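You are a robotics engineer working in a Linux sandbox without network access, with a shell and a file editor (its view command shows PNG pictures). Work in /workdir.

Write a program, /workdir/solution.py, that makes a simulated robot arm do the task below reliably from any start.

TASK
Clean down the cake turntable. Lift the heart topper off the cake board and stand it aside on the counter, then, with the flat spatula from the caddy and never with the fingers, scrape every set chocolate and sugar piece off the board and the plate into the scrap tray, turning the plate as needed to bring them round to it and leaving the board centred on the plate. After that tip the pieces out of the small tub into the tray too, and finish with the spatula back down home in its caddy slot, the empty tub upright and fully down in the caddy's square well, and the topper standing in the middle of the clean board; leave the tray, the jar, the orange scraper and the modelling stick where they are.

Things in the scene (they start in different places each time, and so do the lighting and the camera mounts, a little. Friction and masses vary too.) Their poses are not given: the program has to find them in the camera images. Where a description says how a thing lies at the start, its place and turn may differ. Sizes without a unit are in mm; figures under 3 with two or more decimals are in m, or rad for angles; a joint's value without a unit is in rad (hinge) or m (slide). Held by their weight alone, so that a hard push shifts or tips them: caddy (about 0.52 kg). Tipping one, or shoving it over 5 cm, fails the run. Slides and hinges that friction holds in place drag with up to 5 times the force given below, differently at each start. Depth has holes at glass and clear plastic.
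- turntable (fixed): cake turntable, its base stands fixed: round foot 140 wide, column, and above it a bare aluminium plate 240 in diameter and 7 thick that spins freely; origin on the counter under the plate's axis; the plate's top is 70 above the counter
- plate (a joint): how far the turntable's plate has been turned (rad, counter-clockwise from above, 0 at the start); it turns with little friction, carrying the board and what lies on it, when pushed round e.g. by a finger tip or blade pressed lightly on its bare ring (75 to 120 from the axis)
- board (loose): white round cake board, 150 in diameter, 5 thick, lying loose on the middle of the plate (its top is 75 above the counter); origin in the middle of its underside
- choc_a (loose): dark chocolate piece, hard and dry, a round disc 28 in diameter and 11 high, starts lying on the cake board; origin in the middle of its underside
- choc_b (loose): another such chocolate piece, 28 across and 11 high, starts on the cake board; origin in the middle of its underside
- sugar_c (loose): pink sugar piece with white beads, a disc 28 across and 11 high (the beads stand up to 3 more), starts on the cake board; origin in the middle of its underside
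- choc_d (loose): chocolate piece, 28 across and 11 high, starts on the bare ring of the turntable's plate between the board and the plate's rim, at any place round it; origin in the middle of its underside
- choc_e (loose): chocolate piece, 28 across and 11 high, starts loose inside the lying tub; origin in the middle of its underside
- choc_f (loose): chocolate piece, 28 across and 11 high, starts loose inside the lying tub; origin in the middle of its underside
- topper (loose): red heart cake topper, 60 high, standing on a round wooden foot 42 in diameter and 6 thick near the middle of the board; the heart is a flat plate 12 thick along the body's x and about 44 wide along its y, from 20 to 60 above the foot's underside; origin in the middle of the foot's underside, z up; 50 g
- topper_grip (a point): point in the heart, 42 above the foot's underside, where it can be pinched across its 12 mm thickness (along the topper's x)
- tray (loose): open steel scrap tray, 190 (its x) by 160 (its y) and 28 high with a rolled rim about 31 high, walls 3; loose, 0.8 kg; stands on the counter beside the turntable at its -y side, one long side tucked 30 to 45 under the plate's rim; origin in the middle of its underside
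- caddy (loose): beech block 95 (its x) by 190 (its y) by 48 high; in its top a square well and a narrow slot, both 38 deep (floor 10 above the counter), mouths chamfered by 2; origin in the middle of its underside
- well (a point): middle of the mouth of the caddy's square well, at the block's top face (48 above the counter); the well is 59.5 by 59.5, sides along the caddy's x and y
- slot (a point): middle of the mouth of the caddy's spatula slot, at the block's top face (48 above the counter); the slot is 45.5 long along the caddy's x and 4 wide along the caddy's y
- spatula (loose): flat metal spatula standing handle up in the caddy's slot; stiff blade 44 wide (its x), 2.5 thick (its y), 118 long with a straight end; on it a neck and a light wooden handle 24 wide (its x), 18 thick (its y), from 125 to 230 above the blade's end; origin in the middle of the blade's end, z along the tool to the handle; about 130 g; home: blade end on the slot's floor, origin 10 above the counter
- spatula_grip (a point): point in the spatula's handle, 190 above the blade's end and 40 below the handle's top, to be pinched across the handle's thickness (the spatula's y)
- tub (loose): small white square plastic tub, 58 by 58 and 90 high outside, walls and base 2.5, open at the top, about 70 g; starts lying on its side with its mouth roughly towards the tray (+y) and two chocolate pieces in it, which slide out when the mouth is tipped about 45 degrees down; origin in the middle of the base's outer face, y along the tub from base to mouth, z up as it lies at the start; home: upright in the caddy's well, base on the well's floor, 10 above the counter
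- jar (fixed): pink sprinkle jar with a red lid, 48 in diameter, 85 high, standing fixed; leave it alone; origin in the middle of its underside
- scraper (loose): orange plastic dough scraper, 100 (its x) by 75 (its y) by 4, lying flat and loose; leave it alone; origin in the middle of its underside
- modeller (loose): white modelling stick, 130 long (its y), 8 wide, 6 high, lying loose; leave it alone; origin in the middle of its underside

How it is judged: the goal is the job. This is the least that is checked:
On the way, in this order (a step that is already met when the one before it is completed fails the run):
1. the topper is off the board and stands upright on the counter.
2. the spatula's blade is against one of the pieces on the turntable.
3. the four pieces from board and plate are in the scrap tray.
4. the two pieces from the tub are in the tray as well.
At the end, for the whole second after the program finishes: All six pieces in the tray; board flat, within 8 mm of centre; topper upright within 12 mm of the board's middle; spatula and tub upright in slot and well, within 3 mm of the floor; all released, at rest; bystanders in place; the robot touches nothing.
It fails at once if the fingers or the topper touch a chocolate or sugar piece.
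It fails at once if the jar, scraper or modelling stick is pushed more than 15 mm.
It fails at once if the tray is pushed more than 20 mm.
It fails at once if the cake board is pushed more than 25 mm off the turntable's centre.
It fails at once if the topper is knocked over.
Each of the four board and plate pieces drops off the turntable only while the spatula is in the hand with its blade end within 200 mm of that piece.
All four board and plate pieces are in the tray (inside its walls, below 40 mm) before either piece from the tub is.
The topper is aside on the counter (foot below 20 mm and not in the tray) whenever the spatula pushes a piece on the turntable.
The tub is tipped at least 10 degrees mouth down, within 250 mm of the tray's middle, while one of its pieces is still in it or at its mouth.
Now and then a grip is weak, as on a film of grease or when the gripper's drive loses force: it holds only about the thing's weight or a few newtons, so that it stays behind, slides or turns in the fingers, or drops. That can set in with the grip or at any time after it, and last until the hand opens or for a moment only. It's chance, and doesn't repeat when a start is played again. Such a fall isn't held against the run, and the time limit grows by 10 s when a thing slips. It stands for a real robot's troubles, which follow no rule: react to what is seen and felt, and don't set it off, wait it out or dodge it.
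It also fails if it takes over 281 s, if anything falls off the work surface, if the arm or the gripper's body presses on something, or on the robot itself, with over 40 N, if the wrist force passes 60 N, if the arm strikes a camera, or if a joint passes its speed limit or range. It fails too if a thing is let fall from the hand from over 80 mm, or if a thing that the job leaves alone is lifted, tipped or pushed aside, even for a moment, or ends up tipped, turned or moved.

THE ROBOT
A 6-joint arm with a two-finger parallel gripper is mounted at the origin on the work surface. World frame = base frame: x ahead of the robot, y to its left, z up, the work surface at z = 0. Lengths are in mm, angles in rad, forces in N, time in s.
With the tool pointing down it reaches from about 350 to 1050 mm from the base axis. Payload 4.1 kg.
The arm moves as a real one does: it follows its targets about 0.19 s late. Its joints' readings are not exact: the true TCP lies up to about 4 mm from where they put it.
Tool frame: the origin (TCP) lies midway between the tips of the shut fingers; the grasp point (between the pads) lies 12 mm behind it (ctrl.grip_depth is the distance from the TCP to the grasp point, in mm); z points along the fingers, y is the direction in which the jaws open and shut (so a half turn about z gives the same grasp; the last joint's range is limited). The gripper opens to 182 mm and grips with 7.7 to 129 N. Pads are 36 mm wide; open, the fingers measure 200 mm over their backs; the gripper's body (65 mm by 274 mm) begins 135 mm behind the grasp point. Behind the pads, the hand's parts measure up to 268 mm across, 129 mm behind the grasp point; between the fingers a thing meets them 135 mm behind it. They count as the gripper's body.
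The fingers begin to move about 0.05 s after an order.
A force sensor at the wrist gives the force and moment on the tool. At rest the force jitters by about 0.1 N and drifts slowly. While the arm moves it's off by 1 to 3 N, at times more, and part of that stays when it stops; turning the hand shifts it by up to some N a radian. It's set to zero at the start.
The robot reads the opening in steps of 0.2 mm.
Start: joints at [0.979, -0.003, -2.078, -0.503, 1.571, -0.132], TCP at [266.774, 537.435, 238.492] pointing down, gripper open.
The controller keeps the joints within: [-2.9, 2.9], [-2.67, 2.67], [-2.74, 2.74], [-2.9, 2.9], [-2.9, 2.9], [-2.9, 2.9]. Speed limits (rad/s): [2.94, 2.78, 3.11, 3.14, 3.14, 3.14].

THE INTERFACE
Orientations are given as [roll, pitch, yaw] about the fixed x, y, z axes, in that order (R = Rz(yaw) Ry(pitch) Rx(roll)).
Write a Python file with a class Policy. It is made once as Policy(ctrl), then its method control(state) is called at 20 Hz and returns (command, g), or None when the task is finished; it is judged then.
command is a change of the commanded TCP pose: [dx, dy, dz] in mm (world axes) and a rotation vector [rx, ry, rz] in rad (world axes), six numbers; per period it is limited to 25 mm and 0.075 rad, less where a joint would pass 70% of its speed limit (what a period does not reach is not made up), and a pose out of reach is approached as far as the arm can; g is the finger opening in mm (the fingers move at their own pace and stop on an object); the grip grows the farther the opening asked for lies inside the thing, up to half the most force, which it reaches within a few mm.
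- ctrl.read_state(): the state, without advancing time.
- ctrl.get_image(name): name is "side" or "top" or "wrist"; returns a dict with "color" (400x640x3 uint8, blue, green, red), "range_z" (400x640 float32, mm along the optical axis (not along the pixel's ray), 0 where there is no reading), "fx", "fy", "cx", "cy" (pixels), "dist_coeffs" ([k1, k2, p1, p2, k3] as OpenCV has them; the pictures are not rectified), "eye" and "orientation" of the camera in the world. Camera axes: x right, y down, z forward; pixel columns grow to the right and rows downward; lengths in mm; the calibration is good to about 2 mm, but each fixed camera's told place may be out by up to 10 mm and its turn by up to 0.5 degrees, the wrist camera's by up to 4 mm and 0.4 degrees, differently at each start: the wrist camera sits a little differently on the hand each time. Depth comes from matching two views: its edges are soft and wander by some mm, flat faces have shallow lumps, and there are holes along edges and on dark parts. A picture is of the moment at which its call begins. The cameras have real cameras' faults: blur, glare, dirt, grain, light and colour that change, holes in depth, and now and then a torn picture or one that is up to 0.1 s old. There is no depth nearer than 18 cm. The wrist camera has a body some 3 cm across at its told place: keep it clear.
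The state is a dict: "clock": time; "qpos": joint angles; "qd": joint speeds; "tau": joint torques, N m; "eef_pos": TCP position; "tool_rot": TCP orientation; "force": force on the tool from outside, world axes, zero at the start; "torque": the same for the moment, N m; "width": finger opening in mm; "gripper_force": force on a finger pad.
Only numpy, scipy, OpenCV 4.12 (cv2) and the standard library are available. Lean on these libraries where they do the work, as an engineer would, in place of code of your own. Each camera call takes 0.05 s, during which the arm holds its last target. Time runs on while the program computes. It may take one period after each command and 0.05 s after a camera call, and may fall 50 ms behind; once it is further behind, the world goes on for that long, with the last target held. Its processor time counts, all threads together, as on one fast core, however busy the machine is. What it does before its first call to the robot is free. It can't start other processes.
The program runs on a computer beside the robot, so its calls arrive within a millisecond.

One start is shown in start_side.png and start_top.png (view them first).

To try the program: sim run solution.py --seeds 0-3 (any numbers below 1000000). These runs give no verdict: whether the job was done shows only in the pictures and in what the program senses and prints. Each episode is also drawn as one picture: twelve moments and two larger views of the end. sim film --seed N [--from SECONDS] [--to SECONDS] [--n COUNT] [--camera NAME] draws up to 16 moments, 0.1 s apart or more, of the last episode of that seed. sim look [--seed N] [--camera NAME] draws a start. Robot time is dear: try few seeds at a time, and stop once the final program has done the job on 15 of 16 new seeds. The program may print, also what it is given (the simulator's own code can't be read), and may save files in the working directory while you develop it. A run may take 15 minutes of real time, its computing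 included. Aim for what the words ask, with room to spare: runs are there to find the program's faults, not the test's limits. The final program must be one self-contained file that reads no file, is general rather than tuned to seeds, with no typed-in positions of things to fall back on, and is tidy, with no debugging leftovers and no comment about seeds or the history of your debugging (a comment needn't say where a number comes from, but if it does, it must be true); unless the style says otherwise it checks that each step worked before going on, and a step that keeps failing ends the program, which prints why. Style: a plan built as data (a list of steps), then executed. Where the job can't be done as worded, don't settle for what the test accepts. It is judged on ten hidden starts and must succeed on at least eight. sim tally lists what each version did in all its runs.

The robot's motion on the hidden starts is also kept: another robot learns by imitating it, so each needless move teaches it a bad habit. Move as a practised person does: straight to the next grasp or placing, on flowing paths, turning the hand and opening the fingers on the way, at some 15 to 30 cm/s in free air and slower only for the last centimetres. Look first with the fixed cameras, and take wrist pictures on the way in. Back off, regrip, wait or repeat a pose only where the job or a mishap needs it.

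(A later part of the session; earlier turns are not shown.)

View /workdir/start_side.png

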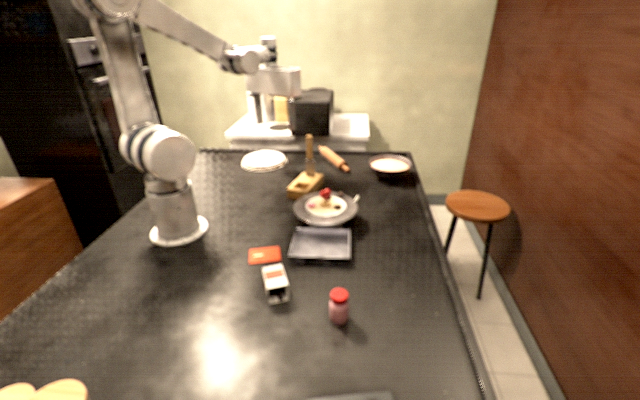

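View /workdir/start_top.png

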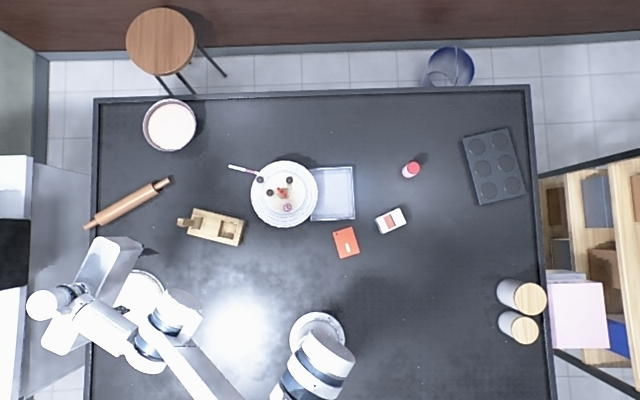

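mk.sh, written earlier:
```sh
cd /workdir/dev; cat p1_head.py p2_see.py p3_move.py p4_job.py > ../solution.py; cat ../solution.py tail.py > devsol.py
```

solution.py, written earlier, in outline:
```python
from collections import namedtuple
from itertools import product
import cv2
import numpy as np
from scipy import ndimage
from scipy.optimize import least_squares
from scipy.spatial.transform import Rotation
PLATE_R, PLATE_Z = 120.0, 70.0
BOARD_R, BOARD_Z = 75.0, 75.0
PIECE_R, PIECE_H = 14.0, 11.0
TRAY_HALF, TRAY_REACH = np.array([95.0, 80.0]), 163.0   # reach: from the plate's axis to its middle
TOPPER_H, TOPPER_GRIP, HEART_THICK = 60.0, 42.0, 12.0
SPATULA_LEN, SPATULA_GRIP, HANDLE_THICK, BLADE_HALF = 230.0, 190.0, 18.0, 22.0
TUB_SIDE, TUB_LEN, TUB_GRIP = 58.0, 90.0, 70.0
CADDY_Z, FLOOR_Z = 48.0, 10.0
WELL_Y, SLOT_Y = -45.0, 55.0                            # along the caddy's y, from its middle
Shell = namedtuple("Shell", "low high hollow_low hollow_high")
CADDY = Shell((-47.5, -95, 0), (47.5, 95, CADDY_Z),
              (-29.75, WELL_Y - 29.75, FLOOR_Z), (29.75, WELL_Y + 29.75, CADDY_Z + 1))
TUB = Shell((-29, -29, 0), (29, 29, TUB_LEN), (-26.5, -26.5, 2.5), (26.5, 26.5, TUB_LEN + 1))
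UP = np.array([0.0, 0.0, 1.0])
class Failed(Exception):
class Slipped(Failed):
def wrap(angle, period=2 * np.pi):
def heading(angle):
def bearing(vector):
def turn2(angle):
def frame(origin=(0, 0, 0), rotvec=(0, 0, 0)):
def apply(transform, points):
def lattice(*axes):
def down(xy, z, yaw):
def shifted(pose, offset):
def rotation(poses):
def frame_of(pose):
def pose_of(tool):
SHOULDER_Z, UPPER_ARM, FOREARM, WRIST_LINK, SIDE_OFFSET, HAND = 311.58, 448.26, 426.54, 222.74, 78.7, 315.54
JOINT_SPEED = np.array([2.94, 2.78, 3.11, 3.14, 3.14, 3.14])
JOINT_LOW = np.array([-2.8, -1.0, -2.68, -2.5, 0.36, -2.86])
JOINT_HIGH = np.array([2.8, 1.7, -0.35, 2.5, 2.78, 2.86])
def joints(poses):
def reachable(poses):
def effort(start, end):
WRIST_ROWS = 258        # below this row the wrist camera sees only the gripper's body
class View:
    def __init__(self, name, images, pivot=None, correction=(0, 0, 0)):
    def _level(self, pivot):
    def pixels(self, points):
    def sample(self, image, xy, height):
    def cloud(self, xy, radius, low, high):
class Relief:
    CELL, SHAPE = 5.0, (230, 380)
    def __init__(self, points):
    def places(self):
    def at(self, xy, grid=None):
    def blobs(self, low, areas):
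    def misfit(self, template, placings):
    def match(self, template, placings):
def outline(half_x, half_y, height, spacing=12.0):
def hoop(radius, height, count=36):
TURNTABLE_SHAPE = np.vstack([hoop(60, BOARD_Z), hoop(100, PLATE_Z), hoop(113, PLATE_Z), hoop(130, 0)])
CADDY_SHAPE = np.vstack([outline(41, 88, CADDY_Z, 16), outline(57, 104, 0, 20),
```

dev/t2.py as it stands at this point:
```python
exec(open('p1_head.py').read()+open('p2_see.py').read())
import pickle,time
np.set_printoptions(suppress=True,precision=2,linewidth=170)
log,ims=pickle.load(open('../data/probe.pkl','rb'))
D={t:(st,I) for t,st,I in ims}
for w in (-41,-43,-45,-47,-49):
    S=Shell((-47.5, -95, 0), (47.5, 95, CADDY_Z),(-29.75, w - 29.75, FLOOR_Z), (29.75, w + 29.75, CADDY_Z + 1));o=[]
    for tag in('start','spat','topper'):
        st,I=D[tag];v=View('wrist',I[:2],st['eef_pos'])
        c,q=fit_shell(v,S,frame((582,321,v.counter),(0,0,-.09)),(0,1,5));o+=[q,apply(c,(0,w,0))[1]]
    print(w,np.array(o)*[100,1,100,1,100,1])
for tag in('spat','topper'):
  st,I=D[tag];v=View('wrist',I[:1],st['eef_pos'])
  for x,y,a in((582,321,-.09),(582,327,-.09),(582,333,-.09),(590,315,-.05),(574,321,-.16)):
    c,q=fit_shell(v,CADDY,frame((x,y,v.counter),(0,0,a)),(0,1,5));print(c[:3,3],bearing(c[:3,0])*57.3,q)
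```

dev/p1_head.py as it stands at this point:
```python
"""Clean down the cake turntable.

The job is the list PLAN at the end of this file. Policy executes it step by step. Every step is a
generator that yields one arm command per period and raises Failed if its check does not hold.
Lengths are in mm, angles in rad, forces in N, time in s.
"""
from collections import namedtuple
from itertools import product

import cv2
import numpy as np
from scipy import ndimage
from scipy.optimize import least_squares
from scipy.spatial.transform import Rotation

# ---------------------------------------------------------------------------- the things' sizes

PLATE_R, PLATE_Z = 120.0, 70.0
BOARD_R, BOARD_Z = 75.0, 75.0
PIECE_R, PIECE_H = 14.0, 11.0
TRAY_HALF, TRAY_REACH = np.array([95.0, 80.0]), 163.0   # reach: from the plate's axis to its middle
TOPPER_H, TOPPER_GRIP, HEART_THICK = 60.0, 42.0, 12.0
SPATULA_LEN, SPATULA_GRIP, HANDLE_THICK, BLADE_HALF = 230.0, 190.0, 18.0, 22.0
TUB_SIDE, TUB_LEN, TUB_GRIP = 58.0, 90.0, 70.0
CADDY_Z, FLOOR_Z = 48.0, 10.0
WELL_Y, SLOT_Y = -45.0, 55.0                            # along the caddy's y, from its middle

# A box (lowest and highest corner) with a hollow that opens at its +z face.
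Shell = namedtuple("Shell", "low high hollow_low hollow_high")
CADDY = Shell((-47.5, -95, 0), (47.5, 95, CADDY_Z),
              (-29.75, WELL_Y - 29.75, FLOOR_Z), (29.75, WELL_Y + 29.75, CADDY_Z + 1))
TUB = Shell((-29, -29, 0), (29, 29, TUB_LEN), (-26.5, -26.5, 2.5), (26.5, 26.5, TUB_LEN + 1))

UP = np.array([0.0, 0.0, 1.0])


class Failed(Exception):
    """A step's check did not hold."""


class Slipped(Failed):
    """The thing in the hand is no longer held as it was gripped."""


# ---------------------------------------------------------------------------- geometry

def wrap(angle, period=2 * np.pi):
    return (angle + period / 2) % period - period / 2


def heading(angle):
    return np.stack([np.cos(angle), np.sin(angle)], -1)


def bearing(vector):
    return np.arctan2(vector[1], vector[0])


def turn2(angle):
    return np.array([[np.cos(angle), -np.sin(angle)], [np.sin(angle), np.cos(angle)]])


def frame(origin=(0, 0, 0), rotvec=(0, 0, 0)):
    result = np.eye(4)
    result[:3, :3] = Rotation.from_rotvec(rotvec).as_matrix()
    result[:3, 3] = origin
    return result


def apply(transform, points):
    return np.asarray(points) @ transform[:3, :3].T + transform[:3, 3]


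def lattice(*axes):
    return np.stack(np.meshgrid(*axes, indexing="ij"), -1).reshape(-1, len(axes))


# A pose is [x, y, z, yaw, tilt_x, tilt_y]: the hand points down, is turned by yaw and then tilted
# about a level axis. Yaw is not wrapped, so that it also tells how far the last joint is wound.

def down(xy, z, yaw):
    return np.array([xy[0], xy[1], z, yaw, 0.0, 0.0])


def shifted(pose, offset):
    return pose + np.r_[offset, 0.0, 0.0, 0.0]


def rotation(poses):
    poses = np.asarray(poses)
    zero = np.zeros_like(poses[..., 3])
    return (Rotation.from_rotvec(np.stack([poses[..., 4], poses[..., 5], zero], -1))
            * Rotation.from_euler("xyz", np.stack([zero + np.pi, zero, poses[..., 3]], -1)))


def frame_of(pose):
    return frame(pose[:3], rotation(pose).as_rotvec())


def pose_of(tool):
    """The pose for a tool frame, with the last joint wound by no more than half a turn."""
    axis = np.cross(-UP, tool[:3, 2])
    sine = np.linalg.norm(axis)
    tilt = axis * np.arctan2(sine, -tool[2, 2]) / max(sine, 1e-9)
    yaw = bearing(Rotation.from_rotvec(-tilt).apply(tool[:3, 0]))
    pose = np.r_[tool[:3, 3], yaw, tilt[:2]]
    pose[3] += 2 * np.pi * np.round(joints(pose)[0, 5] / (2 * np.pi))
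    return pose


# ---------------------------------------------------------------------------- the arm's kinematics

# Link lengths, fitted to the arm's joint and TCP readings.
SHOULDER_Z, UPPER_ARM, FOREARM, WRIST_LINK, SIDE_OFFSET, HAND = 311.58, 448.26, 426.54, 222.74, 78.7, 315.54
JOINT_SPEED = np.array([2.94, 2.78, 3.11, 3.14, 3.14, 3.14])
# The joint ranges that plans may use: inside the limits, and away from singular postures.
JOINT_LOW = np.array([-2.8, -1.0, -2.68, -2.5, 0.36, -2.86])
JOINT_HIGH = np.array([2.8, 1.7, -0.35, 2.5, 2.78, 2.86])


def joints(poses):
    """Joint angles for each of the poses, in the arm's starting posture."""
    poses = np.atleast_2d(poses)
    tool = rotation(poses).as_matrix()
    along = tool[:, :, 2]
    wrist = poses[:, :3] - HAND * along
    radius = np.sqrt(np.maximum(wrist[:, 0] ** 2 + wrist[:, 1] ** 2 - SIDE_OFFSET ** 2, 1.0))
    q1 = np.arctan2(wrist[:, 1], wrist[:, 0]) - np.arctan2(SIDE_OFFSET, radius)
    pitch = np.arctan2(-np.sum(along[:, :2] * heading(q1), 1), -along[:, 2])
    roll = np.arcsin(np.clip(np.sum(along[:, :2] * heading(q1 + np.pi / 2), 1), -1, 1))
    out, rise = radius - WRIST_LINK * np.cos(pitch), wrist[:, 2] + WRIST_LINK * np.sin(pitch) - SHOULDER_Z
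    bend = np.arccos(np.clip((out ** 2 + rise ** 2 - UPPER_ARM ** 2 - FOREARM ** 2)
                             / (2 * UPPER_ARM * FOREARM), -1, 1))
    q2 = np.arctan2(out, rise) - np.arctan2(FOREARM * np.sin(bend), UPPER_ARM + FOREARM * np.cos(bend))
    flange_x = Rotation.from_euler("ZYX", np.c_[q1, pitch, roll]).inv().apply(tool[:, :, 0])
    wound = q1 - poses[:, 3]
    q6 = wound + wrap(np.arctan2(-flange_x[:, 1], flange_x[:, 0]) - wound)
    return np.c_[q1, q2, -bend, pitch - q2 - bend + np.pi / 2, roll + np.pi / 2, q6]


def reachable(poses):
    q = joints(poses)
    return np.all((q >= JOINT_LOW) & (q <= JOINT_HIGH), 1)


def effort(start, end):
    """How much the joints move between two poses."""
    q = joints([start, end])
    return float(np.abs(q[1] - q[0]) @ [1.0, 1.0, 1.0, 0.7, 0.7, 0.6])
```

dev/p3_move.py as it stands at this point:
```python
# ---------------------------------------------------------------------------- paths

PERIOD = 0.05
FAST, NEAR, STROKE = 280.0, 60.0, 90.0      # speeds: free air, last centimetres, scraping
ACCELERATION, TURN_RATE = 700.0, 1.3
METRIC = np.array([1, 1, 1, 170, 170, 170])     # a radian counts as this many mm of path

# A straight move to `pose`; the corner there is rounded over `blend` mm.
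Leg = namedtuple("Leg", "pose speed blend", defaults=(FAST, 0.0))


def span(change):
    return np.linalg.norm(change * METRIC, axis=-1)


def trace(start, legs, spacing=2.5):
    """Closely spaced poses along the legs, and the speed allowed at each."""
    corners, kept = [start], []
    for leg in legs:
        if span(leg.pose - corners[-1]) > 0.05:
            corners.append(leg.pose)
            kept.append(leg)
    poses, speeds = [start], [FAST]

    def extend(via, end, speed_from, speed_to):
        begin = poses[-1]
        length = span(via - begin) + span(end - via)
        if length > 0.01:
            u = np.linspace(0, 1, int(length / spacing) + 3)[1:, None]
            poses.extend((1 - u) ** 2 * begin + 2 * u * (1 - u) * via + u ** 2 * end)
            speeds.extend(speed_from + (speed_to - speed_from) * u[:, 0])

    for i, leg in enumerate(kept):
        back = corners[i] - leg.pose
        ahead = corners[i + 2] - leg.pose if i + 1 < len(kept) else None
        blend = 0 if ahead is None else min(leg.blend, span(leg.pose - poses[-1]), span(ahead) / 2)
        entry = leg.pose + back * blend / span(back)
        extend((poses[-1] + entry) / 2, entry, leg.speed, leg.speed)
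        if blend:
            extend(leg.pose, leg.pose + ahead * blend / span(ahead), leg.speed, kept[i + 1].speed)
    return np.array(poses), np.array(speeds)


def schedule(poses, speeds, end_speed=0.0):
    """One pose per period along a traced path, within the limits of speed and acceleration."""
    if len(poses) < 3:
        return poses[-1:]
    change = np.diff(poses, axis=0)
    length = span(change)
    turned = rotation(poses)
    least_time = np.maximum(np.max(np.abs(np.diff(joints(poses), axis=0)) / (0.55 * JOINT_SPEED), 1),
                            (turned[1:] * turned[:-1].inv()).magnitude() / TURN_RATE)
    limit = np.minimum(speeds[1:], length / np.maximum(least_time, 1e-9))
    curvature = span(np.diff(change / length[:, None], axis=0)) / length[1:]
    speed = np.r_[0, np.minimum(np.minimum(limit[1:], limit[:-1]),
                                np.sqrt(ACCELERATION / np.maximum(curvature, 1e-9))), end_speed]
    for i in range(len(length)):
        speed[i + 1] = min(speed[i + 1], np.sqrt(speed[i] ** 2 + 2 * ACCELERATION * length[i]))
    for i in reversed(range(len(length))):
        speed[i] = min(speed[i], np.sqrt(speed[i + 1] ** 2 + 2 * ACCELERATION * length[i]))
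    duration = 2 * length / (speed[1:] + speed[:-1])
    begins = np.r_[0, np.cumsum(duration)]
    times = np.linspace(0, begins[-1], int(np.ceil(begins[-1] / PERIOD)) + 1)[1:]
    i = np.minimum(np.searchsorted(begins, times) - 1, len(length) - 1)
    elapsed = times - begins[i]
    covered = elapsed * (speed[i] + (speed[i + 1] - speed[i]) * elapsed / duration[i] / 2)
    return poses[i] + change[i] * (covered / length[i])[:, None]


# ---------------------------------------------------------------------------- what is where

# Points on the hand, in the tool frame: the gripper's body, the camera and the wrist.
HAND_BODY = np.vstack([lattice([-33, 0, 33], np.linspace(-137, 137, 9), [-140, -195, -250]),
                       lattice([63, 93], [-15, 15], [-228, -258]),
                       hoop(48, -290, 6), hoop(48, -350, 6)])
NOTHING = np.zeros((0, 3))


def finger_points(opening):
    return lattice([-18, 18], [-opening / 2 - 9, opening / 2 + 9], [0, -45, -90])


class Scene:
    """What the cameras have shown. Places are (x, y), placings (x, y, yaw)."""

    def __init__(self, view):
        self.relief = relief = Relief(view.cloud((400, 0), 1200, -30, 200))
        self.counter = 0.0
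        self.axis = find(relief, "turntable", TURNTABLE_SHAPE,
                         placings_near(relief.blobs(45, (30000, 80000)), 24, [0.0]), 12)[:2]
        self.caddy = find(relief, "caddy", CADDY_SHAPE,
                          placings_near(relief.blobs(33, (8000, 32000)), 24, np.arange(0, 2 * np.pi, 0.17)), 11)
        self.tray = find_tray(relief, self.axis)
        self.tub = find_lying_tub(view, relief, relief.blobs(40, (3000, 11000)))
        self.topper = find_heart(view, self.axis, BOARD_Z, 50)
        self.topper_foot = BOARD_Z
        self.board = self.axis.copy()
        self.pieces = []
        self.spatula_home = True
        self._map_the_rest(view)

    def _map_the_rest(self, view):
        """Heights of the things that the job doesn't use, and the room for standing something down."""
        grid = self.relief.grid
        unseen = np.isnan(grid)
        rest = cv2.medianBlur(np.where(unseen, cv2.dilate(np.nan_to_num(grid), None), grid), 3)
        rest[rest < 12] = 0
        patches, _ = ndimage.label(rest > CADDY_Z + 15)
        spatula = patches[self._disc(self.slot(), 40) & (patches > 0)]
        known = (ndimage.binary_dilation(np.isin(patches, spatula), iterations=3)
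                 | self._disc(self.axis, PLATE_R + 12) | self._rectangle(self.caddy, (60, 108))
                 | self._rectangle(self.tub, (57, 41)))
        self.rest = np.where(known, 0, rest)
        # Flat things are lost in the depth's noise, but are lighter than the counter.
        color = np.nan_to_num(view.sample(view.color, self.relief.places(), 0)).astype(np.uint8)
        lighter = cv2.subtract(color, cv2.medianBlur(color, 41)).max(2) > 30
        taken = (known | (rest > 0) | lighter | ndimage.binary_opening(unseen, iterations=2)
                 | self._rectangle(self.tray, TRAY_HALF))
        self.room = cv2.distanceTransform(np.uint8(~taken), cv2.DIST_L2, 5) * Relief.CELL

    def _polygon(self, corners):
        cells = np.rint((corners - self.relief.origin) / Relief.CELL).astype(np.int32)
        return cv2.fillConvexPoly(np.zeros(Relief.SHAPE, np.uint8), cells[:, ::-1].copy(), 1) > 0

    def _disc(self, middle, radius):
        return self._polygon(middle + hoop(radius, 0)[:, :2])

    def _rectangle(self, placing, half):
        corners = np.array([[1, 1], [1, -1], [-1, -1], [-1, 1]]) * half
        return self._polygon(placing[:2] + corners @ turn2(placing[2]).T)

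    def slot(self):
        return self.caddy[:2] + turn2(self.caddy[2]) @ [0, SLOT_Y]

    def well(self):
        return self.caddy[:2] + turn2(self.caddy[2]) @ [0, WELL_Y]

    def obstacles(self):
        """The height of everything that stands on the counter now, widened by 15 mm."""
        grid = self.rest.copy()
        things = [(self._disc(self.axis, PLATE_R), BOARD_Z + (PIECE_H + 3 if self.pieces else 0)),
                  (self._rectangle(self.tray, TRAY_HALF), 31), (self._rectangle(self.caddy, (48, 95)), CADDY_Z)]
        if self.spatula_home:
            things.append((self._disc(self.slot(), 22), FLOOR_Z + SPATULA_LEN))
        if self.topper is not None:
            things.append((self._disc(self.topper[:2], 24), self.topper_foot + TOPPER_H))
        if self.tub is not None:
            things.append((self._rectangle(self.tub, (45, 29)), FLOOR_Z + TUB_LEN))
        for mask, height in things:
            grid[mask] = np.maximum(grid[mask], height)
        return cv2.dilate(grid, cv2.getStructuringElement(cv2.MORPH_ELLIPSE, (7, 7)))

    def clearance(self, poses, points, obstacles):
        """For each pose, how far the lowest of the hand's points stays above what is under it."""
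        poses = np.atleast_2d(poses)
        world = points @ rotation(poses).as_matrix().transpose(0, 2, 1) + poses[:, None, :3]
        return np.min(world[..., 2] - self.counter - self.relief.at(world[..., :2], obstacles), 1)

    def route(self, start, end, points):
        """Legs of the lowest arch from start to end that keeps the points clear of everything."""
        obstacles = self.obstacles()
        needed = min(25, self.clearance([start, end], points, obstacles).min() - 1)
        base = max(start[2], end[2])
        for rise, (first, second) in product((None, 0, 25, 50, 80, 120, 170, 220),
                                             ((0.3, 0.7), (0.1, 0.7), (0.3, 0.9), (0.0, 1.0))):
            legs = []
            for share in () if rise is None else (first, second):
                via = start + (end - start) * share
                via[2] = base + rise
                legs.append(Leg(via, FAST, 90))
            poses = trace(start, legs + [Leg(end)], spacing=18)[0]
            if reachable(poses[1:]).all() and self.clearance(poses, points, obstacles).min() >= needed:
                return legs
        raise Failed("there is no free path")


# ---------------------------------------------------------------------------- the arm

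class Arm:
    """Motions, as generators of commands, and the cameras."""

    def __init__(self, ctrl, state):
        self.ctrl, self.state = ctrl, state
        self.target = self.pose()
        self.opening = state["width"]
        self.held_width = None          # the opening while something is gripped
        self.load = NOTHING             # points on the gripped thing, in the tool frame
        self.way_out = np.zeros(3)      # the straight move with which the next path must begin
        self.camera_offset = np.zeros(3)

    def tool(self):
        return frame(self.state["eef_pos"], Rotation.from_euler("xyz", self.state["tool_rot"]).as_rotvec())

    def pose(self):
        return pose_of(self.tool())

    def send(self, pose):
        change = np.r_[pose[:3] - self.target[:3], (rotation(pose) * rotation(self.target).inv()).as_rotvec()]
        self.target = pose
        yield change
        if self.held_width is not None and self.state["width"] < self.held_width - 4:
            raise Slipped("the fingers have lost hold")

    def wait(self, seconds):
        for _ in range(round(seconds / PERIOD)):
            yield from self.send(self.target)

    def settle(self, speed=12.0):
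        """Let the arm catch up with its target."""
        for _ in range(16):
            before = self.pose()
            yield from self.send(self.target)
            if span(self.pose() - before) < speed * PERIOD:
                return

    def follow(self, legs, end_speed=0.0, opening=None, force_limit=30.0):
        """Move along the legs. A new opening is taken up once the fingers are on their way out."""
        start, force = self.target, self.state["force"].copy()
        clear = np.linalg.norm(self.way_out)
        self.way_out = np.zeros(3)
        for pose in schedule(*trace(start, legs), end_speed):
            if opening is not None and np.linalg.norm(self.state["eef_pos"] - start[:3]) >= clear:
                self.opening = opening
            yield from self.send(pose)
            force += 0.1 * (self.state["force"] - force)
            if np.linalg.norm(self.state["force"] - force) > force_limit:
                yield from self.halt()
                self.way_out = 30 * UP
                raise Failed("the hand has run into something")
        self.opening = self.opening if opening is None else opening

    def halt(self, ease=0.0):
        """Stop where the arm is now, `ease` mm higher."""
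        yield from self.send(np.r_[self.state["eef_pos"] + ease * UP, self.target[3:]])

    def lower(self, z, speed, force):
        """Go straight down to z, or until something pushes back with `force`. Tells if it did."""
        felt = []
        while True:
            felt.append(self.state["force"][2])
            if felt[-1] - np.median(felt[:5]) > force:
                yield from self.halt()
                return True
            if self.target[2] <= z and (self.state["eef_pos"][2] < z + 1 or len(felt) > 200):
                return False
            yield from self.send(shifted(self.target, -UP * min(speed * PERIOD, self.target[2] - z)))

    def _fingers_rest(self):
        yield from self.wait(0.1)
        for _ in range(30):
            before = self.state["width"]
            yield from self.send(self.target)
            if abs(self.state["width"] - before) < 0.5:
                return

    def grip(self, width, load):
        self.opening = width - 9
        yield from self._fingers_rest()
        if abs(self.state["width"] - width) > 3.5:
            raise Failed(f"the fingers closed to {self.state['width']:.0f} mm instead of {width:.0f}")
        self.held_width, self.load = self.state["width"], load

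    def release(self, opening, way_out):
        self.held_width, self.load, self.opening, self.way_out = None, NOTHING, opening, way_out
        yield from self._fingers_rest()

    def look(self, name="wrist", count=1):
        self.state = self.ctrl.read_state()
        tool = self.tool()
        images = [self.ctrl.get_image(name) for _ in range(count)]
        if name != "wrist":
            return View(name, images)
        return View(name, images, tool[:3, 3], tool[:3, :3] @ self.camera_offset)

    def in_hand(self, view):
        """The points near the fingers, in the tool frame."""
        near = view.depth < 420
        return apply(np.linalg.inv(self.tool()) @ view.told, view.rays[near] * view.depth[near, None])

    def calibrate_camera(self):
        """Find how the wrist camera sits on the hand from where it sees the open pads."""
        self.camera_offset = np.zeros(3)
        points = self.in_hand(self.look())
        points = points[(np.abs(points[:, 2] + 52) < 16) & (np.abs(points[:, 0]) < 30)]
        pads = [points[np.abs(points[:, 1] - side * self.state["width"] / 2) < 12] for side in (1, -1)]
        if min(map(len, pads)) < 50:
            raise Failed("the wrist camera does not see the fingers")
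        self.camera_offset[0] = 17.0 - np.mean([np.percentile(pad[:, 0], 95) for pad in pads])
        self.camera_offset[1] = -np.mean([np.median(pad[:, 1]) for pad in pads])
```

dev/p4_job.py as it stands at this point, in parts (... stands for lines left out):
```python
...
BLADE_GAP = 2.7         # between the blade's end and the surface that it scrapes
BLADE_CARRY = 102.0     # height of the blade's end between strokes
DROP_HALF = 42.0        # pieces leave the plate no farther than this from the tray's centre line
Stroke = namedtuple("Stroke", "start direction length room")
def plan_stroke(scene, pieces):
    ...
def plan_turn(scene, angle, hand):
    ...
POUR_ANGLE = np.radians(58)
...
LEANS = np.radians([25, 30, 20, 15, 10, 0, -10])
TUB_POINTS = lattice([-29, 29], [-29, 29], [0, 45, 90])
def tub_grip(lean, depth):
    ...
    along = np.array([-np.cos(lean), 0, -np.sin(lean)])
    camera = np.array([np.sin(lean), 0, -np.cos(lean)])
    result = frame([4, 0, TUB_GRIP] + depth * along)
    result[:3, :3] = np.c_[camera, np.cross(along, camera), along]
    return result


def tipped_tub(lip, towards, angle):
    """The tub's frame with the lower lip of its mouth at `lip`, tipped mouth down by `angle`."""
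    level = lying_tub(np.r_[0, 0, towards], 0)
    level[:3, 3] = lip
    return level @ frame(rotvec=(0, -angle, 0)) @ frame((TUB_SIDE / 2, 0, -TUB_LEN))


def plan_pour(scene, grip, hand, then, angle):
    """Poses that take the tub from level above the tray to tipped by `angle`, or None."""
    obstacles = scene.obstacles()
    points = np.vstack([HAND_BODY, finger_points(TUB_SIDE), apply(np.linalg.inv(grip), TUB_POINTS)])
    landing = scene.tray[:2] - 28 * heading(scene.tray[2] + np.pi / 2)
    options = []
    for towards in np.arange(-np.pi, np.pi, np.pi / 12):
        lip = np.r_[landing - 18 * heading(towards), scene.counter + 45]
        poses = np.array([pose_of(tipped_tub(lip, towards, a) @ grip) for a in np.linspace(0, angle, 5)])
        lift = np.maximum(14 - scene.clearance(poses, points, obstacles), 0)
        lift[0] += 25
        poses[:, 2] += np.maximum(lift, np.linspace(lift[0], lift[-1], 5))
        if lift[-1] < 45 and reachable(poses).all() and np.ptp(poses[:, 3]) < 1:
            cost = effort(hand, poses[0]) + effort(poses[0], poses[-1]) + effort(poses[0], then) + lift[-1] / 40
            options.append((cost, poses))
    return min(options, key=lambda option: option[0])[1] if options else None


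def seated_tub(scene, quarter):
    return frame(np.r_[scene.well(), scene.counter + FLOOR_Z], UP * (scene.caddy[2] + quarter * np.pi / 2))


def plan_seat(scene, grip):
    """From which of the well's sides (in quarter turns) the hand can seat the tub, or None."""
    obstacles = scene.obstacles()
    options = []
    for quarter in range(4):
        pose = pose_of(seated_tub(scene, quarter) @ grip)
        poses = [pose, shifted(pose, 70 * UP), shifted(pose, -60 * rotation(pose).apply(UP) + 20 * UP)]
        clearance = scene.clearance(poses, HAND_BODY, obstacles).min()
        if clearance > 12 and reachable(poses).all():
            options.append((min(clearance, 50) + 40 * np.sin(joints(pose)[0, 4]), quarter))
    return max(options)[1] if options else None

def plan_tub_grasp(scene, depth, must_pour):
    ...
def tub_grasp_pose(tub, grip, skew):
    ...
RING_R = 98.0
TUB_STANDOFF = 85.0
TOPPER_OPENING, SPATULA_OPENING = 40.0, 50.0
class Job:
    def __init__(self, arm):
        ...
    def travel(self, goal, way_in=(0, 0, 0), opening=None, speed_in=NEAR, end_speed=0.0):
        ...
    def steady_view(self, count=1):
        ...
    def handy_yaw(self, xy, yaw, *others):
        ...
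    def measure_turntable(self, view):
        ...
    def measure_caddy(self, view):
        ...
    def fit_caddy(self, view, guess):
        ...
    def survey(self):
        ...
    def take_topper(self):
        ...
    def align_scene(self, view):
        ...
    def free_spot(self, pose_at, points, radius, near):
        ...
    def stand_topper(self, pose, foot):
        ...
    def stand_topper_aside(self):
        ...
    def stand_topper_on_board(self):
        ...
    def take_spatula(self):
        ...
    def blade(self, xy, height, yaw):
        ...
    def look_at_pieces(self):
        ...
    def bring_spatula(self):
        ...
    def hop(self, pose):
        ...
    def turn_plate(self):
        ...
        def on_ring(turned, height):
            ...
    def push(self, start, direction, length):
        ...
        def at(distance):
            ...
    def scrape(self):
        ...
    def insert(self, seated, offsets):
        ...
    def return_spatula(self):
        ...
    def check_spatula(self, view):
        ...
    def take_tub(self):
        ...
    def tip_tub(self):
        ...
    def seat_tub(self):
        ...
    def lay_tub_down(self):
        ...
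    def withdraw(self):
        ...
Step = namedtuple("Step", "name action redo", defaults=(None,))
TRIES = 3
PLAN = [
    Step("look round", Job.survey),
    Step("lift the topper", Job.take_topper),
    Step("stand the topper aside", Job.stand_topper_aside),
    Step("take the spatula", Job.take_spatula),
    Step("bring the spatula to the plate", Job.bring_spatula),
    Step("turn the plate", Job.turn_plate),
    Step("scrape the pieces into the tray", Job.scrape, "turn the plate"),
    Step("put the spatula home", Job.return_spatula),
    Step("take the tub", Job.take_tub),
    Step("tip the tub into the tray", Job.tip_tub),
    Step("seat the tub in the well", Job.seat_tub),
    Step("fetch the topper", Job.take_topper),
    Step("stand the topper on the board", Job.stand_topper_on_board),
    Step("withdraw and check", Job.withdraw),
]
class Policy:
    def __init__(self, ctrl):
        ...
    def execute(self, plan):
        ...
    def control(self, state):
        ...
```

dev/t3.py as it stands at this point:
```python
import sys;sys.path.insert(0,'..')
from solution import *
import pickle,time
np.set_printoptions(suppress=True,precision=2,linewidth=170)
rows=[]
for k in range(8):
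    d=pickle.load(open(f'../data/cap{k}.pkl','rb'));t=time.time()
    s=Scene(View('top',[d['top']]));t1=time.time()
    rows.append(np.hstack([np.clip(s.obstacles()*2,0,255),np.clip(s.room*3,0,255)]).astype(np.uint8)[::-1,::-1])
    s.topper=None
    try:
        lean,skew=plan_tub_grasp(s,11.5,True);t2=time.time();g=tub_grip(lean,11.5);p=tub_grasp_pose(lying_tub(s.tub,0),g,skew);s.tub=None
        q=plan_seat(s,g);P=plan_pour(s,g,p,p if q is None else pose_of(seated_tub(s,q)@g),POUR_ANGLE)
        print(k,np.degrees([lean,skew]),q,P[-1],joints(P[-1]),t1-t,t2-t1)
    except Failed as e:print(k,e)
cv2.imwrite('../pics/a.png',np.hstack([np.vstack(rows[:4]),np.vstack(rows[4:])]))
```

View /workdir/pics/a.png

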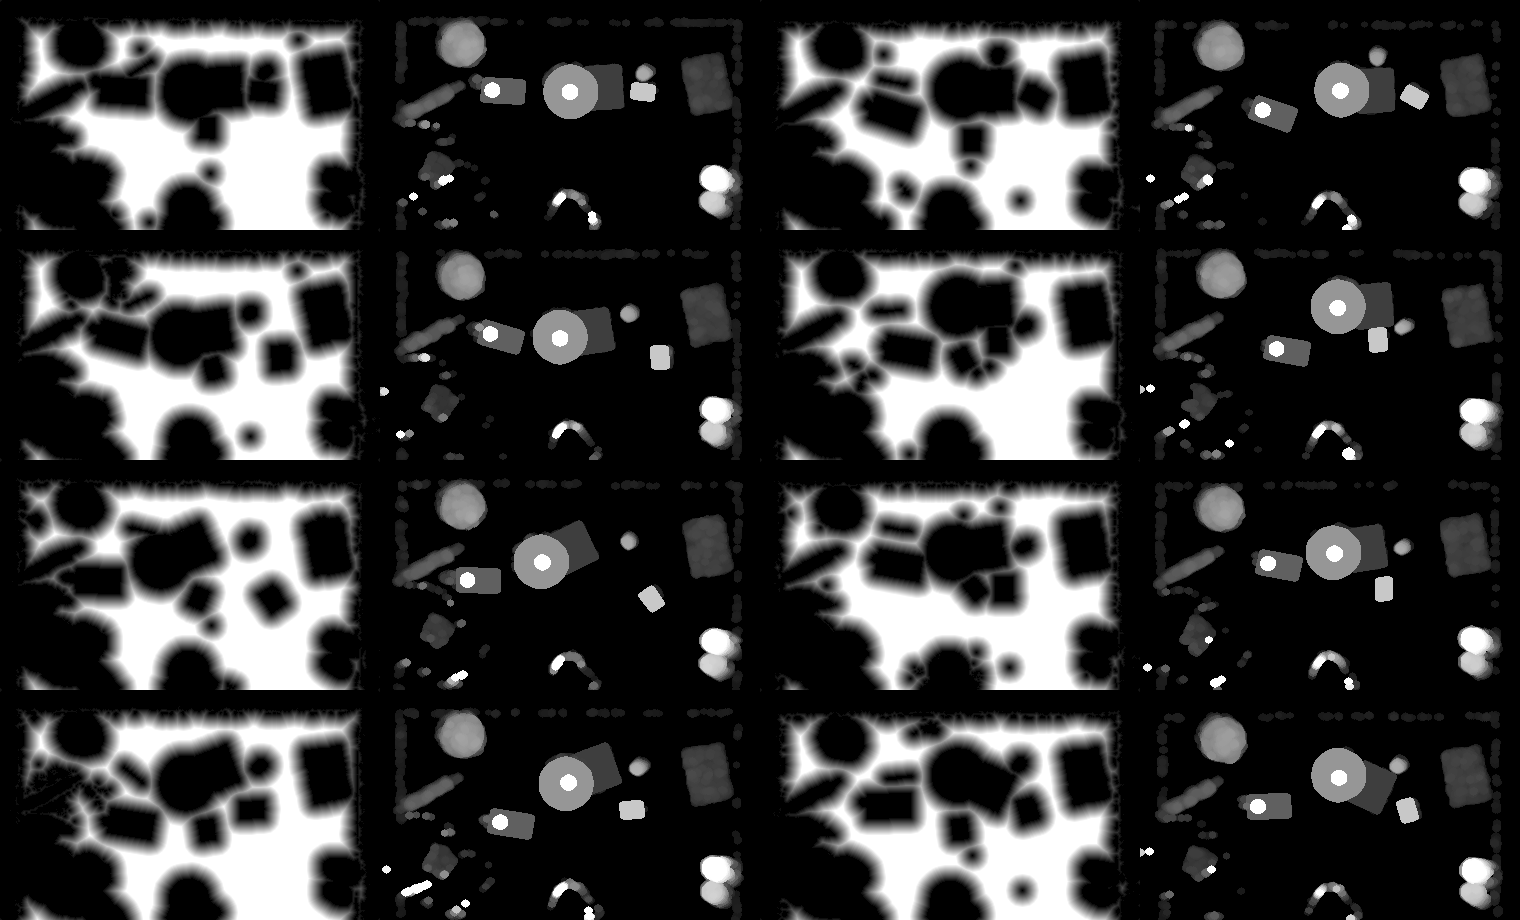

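```bash
cd /workdir/dev; cat > ed.py <<'E'
def sub(f,*pairs):
    s=open(f).read()
    for a,b in zip(pairs[::2],pairs[1::2]):
        assert s.count(a)==1,(s.count(a),a)
        s=s.replace(a,b)
    open(f,'w').write(s)
def between(f,a,b,new):
    s=open(f).read();i=s.index(a);j=s.index(b,i)
    open(f,'w').write(s[:i]+new+s[j:])
E
python3 - <<'E'
from ed import *
between('p1_head.py','def pose_of(tool)','# ------','''def pose_of(tools):
    """The pose for each tool frame, with the last joint wound by no more than half a turn."""
    flat = np.reshape(tools, (-1, 4, 4))
    axis = np.cross(-UP, flat[:, :3, 2])
    sine = np.linalg.norm(axis, axis=1)
    tilt = axis * (np.arctan2(sine, -flat[:, 2, 2]) / np.maximum(sine, 1e-9))[:, None]
    yaw = bearing(Rotation.from_rotvec(-tilt).apply(flat[:, :3, 0]).T)
    poses = np.c_[flat[:, :3, 3], yaw, tilt[:, :2]]
    poses[:, 3] += 2 * np.pi * np.round(joints(poses)[:, 5] / (2 * np.pi))
    return poses.reshape(*np.shape(tools)[:-2], 6)


''')
between('p1_head.py','def frame_of(pose)','def pose_of','')
sub('p1_head.py',"Rotation.from_rotvec(rotvec).as_matrix()","cv2.Rodrigues(np.array(rotvec, float))[0]",
'''    """How much the joints move between two poses."""
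    q = joints([start, end])
    return float(np.abs(q[1] - q[0]) @ [1.0, 1.0, 1.0, 0.7, 0.7, 0.6])''','''    """How much the joints move between poses."""
    return np.abs(joints(end) - joints(start)) @ [1.0, 1.0, 1.0, 0.7, 0.7, 0.6]''')
sub('p3_move.py','''        self.relief = relief = Relief(view.cloud((400, 0), 1200, -30, 200))
''','''        arm = ndimage.binary_dilation(view.height > 255, iterations=5)      # with its soft edges
        self.relief = relief = Relief(view.points[~arm & (view.height > -30)] - [0, 0, view.counter])
''')
between('p4_job.py','def tipped_tub','def seated_tub','''def plan_pour(scene, grip, hand, then, angle):
    """Poses that take the tub from level above the tray to tipped mouth down by `angle`, or None.

    The tub turns about the lower lip of its mouth. It may face any way and be rolled a little.
    """
    landing = scene.tray[:2] - 28 * heading(scene.tray[2] + np.pi / 2)
    lip = frame(rotvec=(0, -np.pi / 2, 0)) @ frame((TUB_SIDE / 2, 0, -TUB_LEN))     # the mouth towards -x
    stages = np.linspace(0, 1, 5)
    facings, rolls = np.arange(-np.pi, np.pi, np.pi / 18), np.array([0, -0.2, 0.2])
    places = np.array([frame(np.r_[landing + 18 * heading(f), scene.counter + 45], f * UP) for f in facings])
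    tips = np.array([[frame(rotvec=(0, -angle * s, 0)) @ frame(rotvec=(roll * s, 0, 0)) for s in stages]
                     for roll in rolls])
    poses = pose_of(places[:, None, None] @ tips @ lip @ grip).reshape(-1, len(stages), 6)
    rolled = np.tile(np.abs(rolls), len(facings))
    possible = reachable(poses[:, -1] + np.r_[20 * UP, 0, 0, 0]) & (np.ptp(poses[..., 3], axis=1) < 1)
    if not possible.any():
        return None
    poses, rolled = poses[possible], rolled[possible]
    points = np.vstack([HAND_BODY, finger_points(TUB_SIDE), apply(np.linalg.inv(grip), TUB_POINTS)])
    lift = np.maximum(14 - scene.clearance(poses.reshape(-1, 6), points, scene.obstacles()), 0).reshape(len(poses), -1)
    lift[:, 0] += 25
    poses[..., 2] += np.maximum(lift, np.linspace(lift[:, 0], lift[:, -1], len(stages), axis=1))
    cost = (effort(hand, poses[:, 0]) + effort(poses[:, 0], poses[:, -1]) + effort(poses[:, 0], then)
            + lift[:, -1] / 25 + 2 * rolled)
    cost[(lift[:, -1] > 45) | ~reachable(poses.reshape(-1, 6)).reshape(len(poses), -1).all(1)] = np.inf
    return poses[np.argmin(cost)] if np.isfinite(cost.min()) else None


''')
E
sh mk.sh
cat > t3.py <<'E'
import sys;sys.path.insert(0,'..')
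from solution import *
import pickle,time
np.set_printoptions(suppress=True,precision=2,linewidth=170)
for k in range(8):
    d=pickle.load(open(f'../data/cap{k}.pkl','rb'));t=time.time()
    s=Scene(View('top',[d['top']]));t1=time.time();tub=s.tub.copy()
    s.topper=None;o=[]
    for a in np.r_[tub[2],np.arange(0,6.28,.3927)]:
        s.tub=np.r_[tub[:2],a];t1=time.time()
        try:
            lean,skew=plan_tub_grasp(s,11.5,True);t2=time.time();g=tub_grip(lean,11.5);p=tub_grasp_pose(lying_tub(s.tub,0),g,skew);s.tub=None
            q=plan_seat(s,g);P=plan_pour(s,g,p,p if q is None else pose_of(seated_tub(s,q)@g),POUR_ANGLE)
            if not o:print(k,np.degrees([lean,skew]),q,P[-1],joints(P[-1]),round(t2-t1,2))
            o.append('%.0f/%.0f/%s'%(np.degrees(lean),np.degrees(skew),q))
        except Failed as e:o.append('X')
    print('    ',*o[1:])
E
OPENBLAS_NUM_THREADS=1 python3 t3.py
```

```text
0 [25.  0.] 3 [ 607.7  -210.12  104.69   -1.92   -1.36    0.5 ] [[ 0.01  0.78 -1.49  0.53  0.38  2.83]] 0.05
     25/0/3 25/0/3 25/0/3 25/0/3 25/0/3 25/0/3 25/0/3 25/0/3 25/0/3 25/0/3 25/0/3 25/0/3 25/0/3 25/0/3 25/-18/3 25/8/3
1 [25.  0.] 0 [ 557.01 -137.51   88.57    0.95    1.27   -0.72] [[-0.93  0.6  -1.9   0.37  2.71 -2.79]] 0.03
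     25/0/0 25/0/0 25/0/0 25/0/0 25/0/0 25/0/0 25/0/0 25/0/0 25/0/0 25/0/0 25/0/0 25/0/0 25/0/0 25/-12/0 25/15/0 25/0/0
2 [25.  0.] 0 [632.54 -35.19 113.2    1.12   1.37  -0.49] [[-0.69  0.62 -1.78  0.41  2.78 -2.73]] 0.02
     25/0/0 25/0/0 25/0/0 25/0/0 25/-4/0 15/0/None 15/12/None 20/12/0 25/0/0 25/0/0 25/0/0 25/0/0 25/0/0 25/-15/0 25/12/0 25/0/0
3 [25.  0.] 0 [ 663.5  -177.    102.28   -1.82   -1.37    0.51] [[ 0.05  0.92 -1.22  0.72  0.42  2.78]] 0.04
     25/0/0 25/0/0 25/0/0 25/0/0 25/0/0 25/-12/0 15/0/None 15/0/None 25/12/0 25/0/0 25/0/0 25/0/0 25/0/0 25/0/0 15/-18/None 25/4/0
4 [25.  0.] 0 [ 595.82 -268.87  107.48   -2.     -1.26    0.74] [[-0.1   0.87 -1.31  0.7   0.44  2.79]] 0.03
     25/0/0 25/0/0 25/0/0 25/0/0 25/0/0 25/0/0 25/0/0 25/0/0 25/0/0 25/0/0 25/0/0 25/0/0 25/0/0 25/0/0 15/-18/None 25/4/0
5 [25.  0.] 0 [ 669.4  -258.48  105.89   -2.     -1.26    0.74] [[-0.08  1.03 -0.99  0.87  0.46  2.81]] 0.02
     25/0/0 25/0/0 25/0/0 25/0/0 25/0/0 25/0/0 20/-12/0 15/0/None 25/18/0 25/0/0 25/0/0 25/0/0 25/0/0 25/0/0 25/-15/0 25/12/0
6 [10. 12.] None [ 615.87 -201.19   76.28    0.87    0.91   -0.76] [[-0.91  0.56 -2.19 -0.69  2.7  -2.1 ]] 0.13
     25/0/0 25/0/0 25/0/0 25/0/0 25/-8/0 10/-12/None 0/0/None 0/0/None 10/12/None 25/8/0 25/0/0 25/0/0 25/0/0 25/-4/0 10/-18/None 25/4/0
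7 [25.  0.] 0 [ 556.19 -224.06   78.05    0.87    1.11   -0.93] [[-1.05  0.62 -1.91  0.27  2.77 -2.82]] 0.05
     25/0/0 25/0/0 25/0/0 25/0/0 25/0/0 25/0/0 25/-12/0 25/4/0 25/0/0 25/0/0 25/0/0 25/0/0 25/0/0 25/-8/0 20/18/0 25/0/0
```

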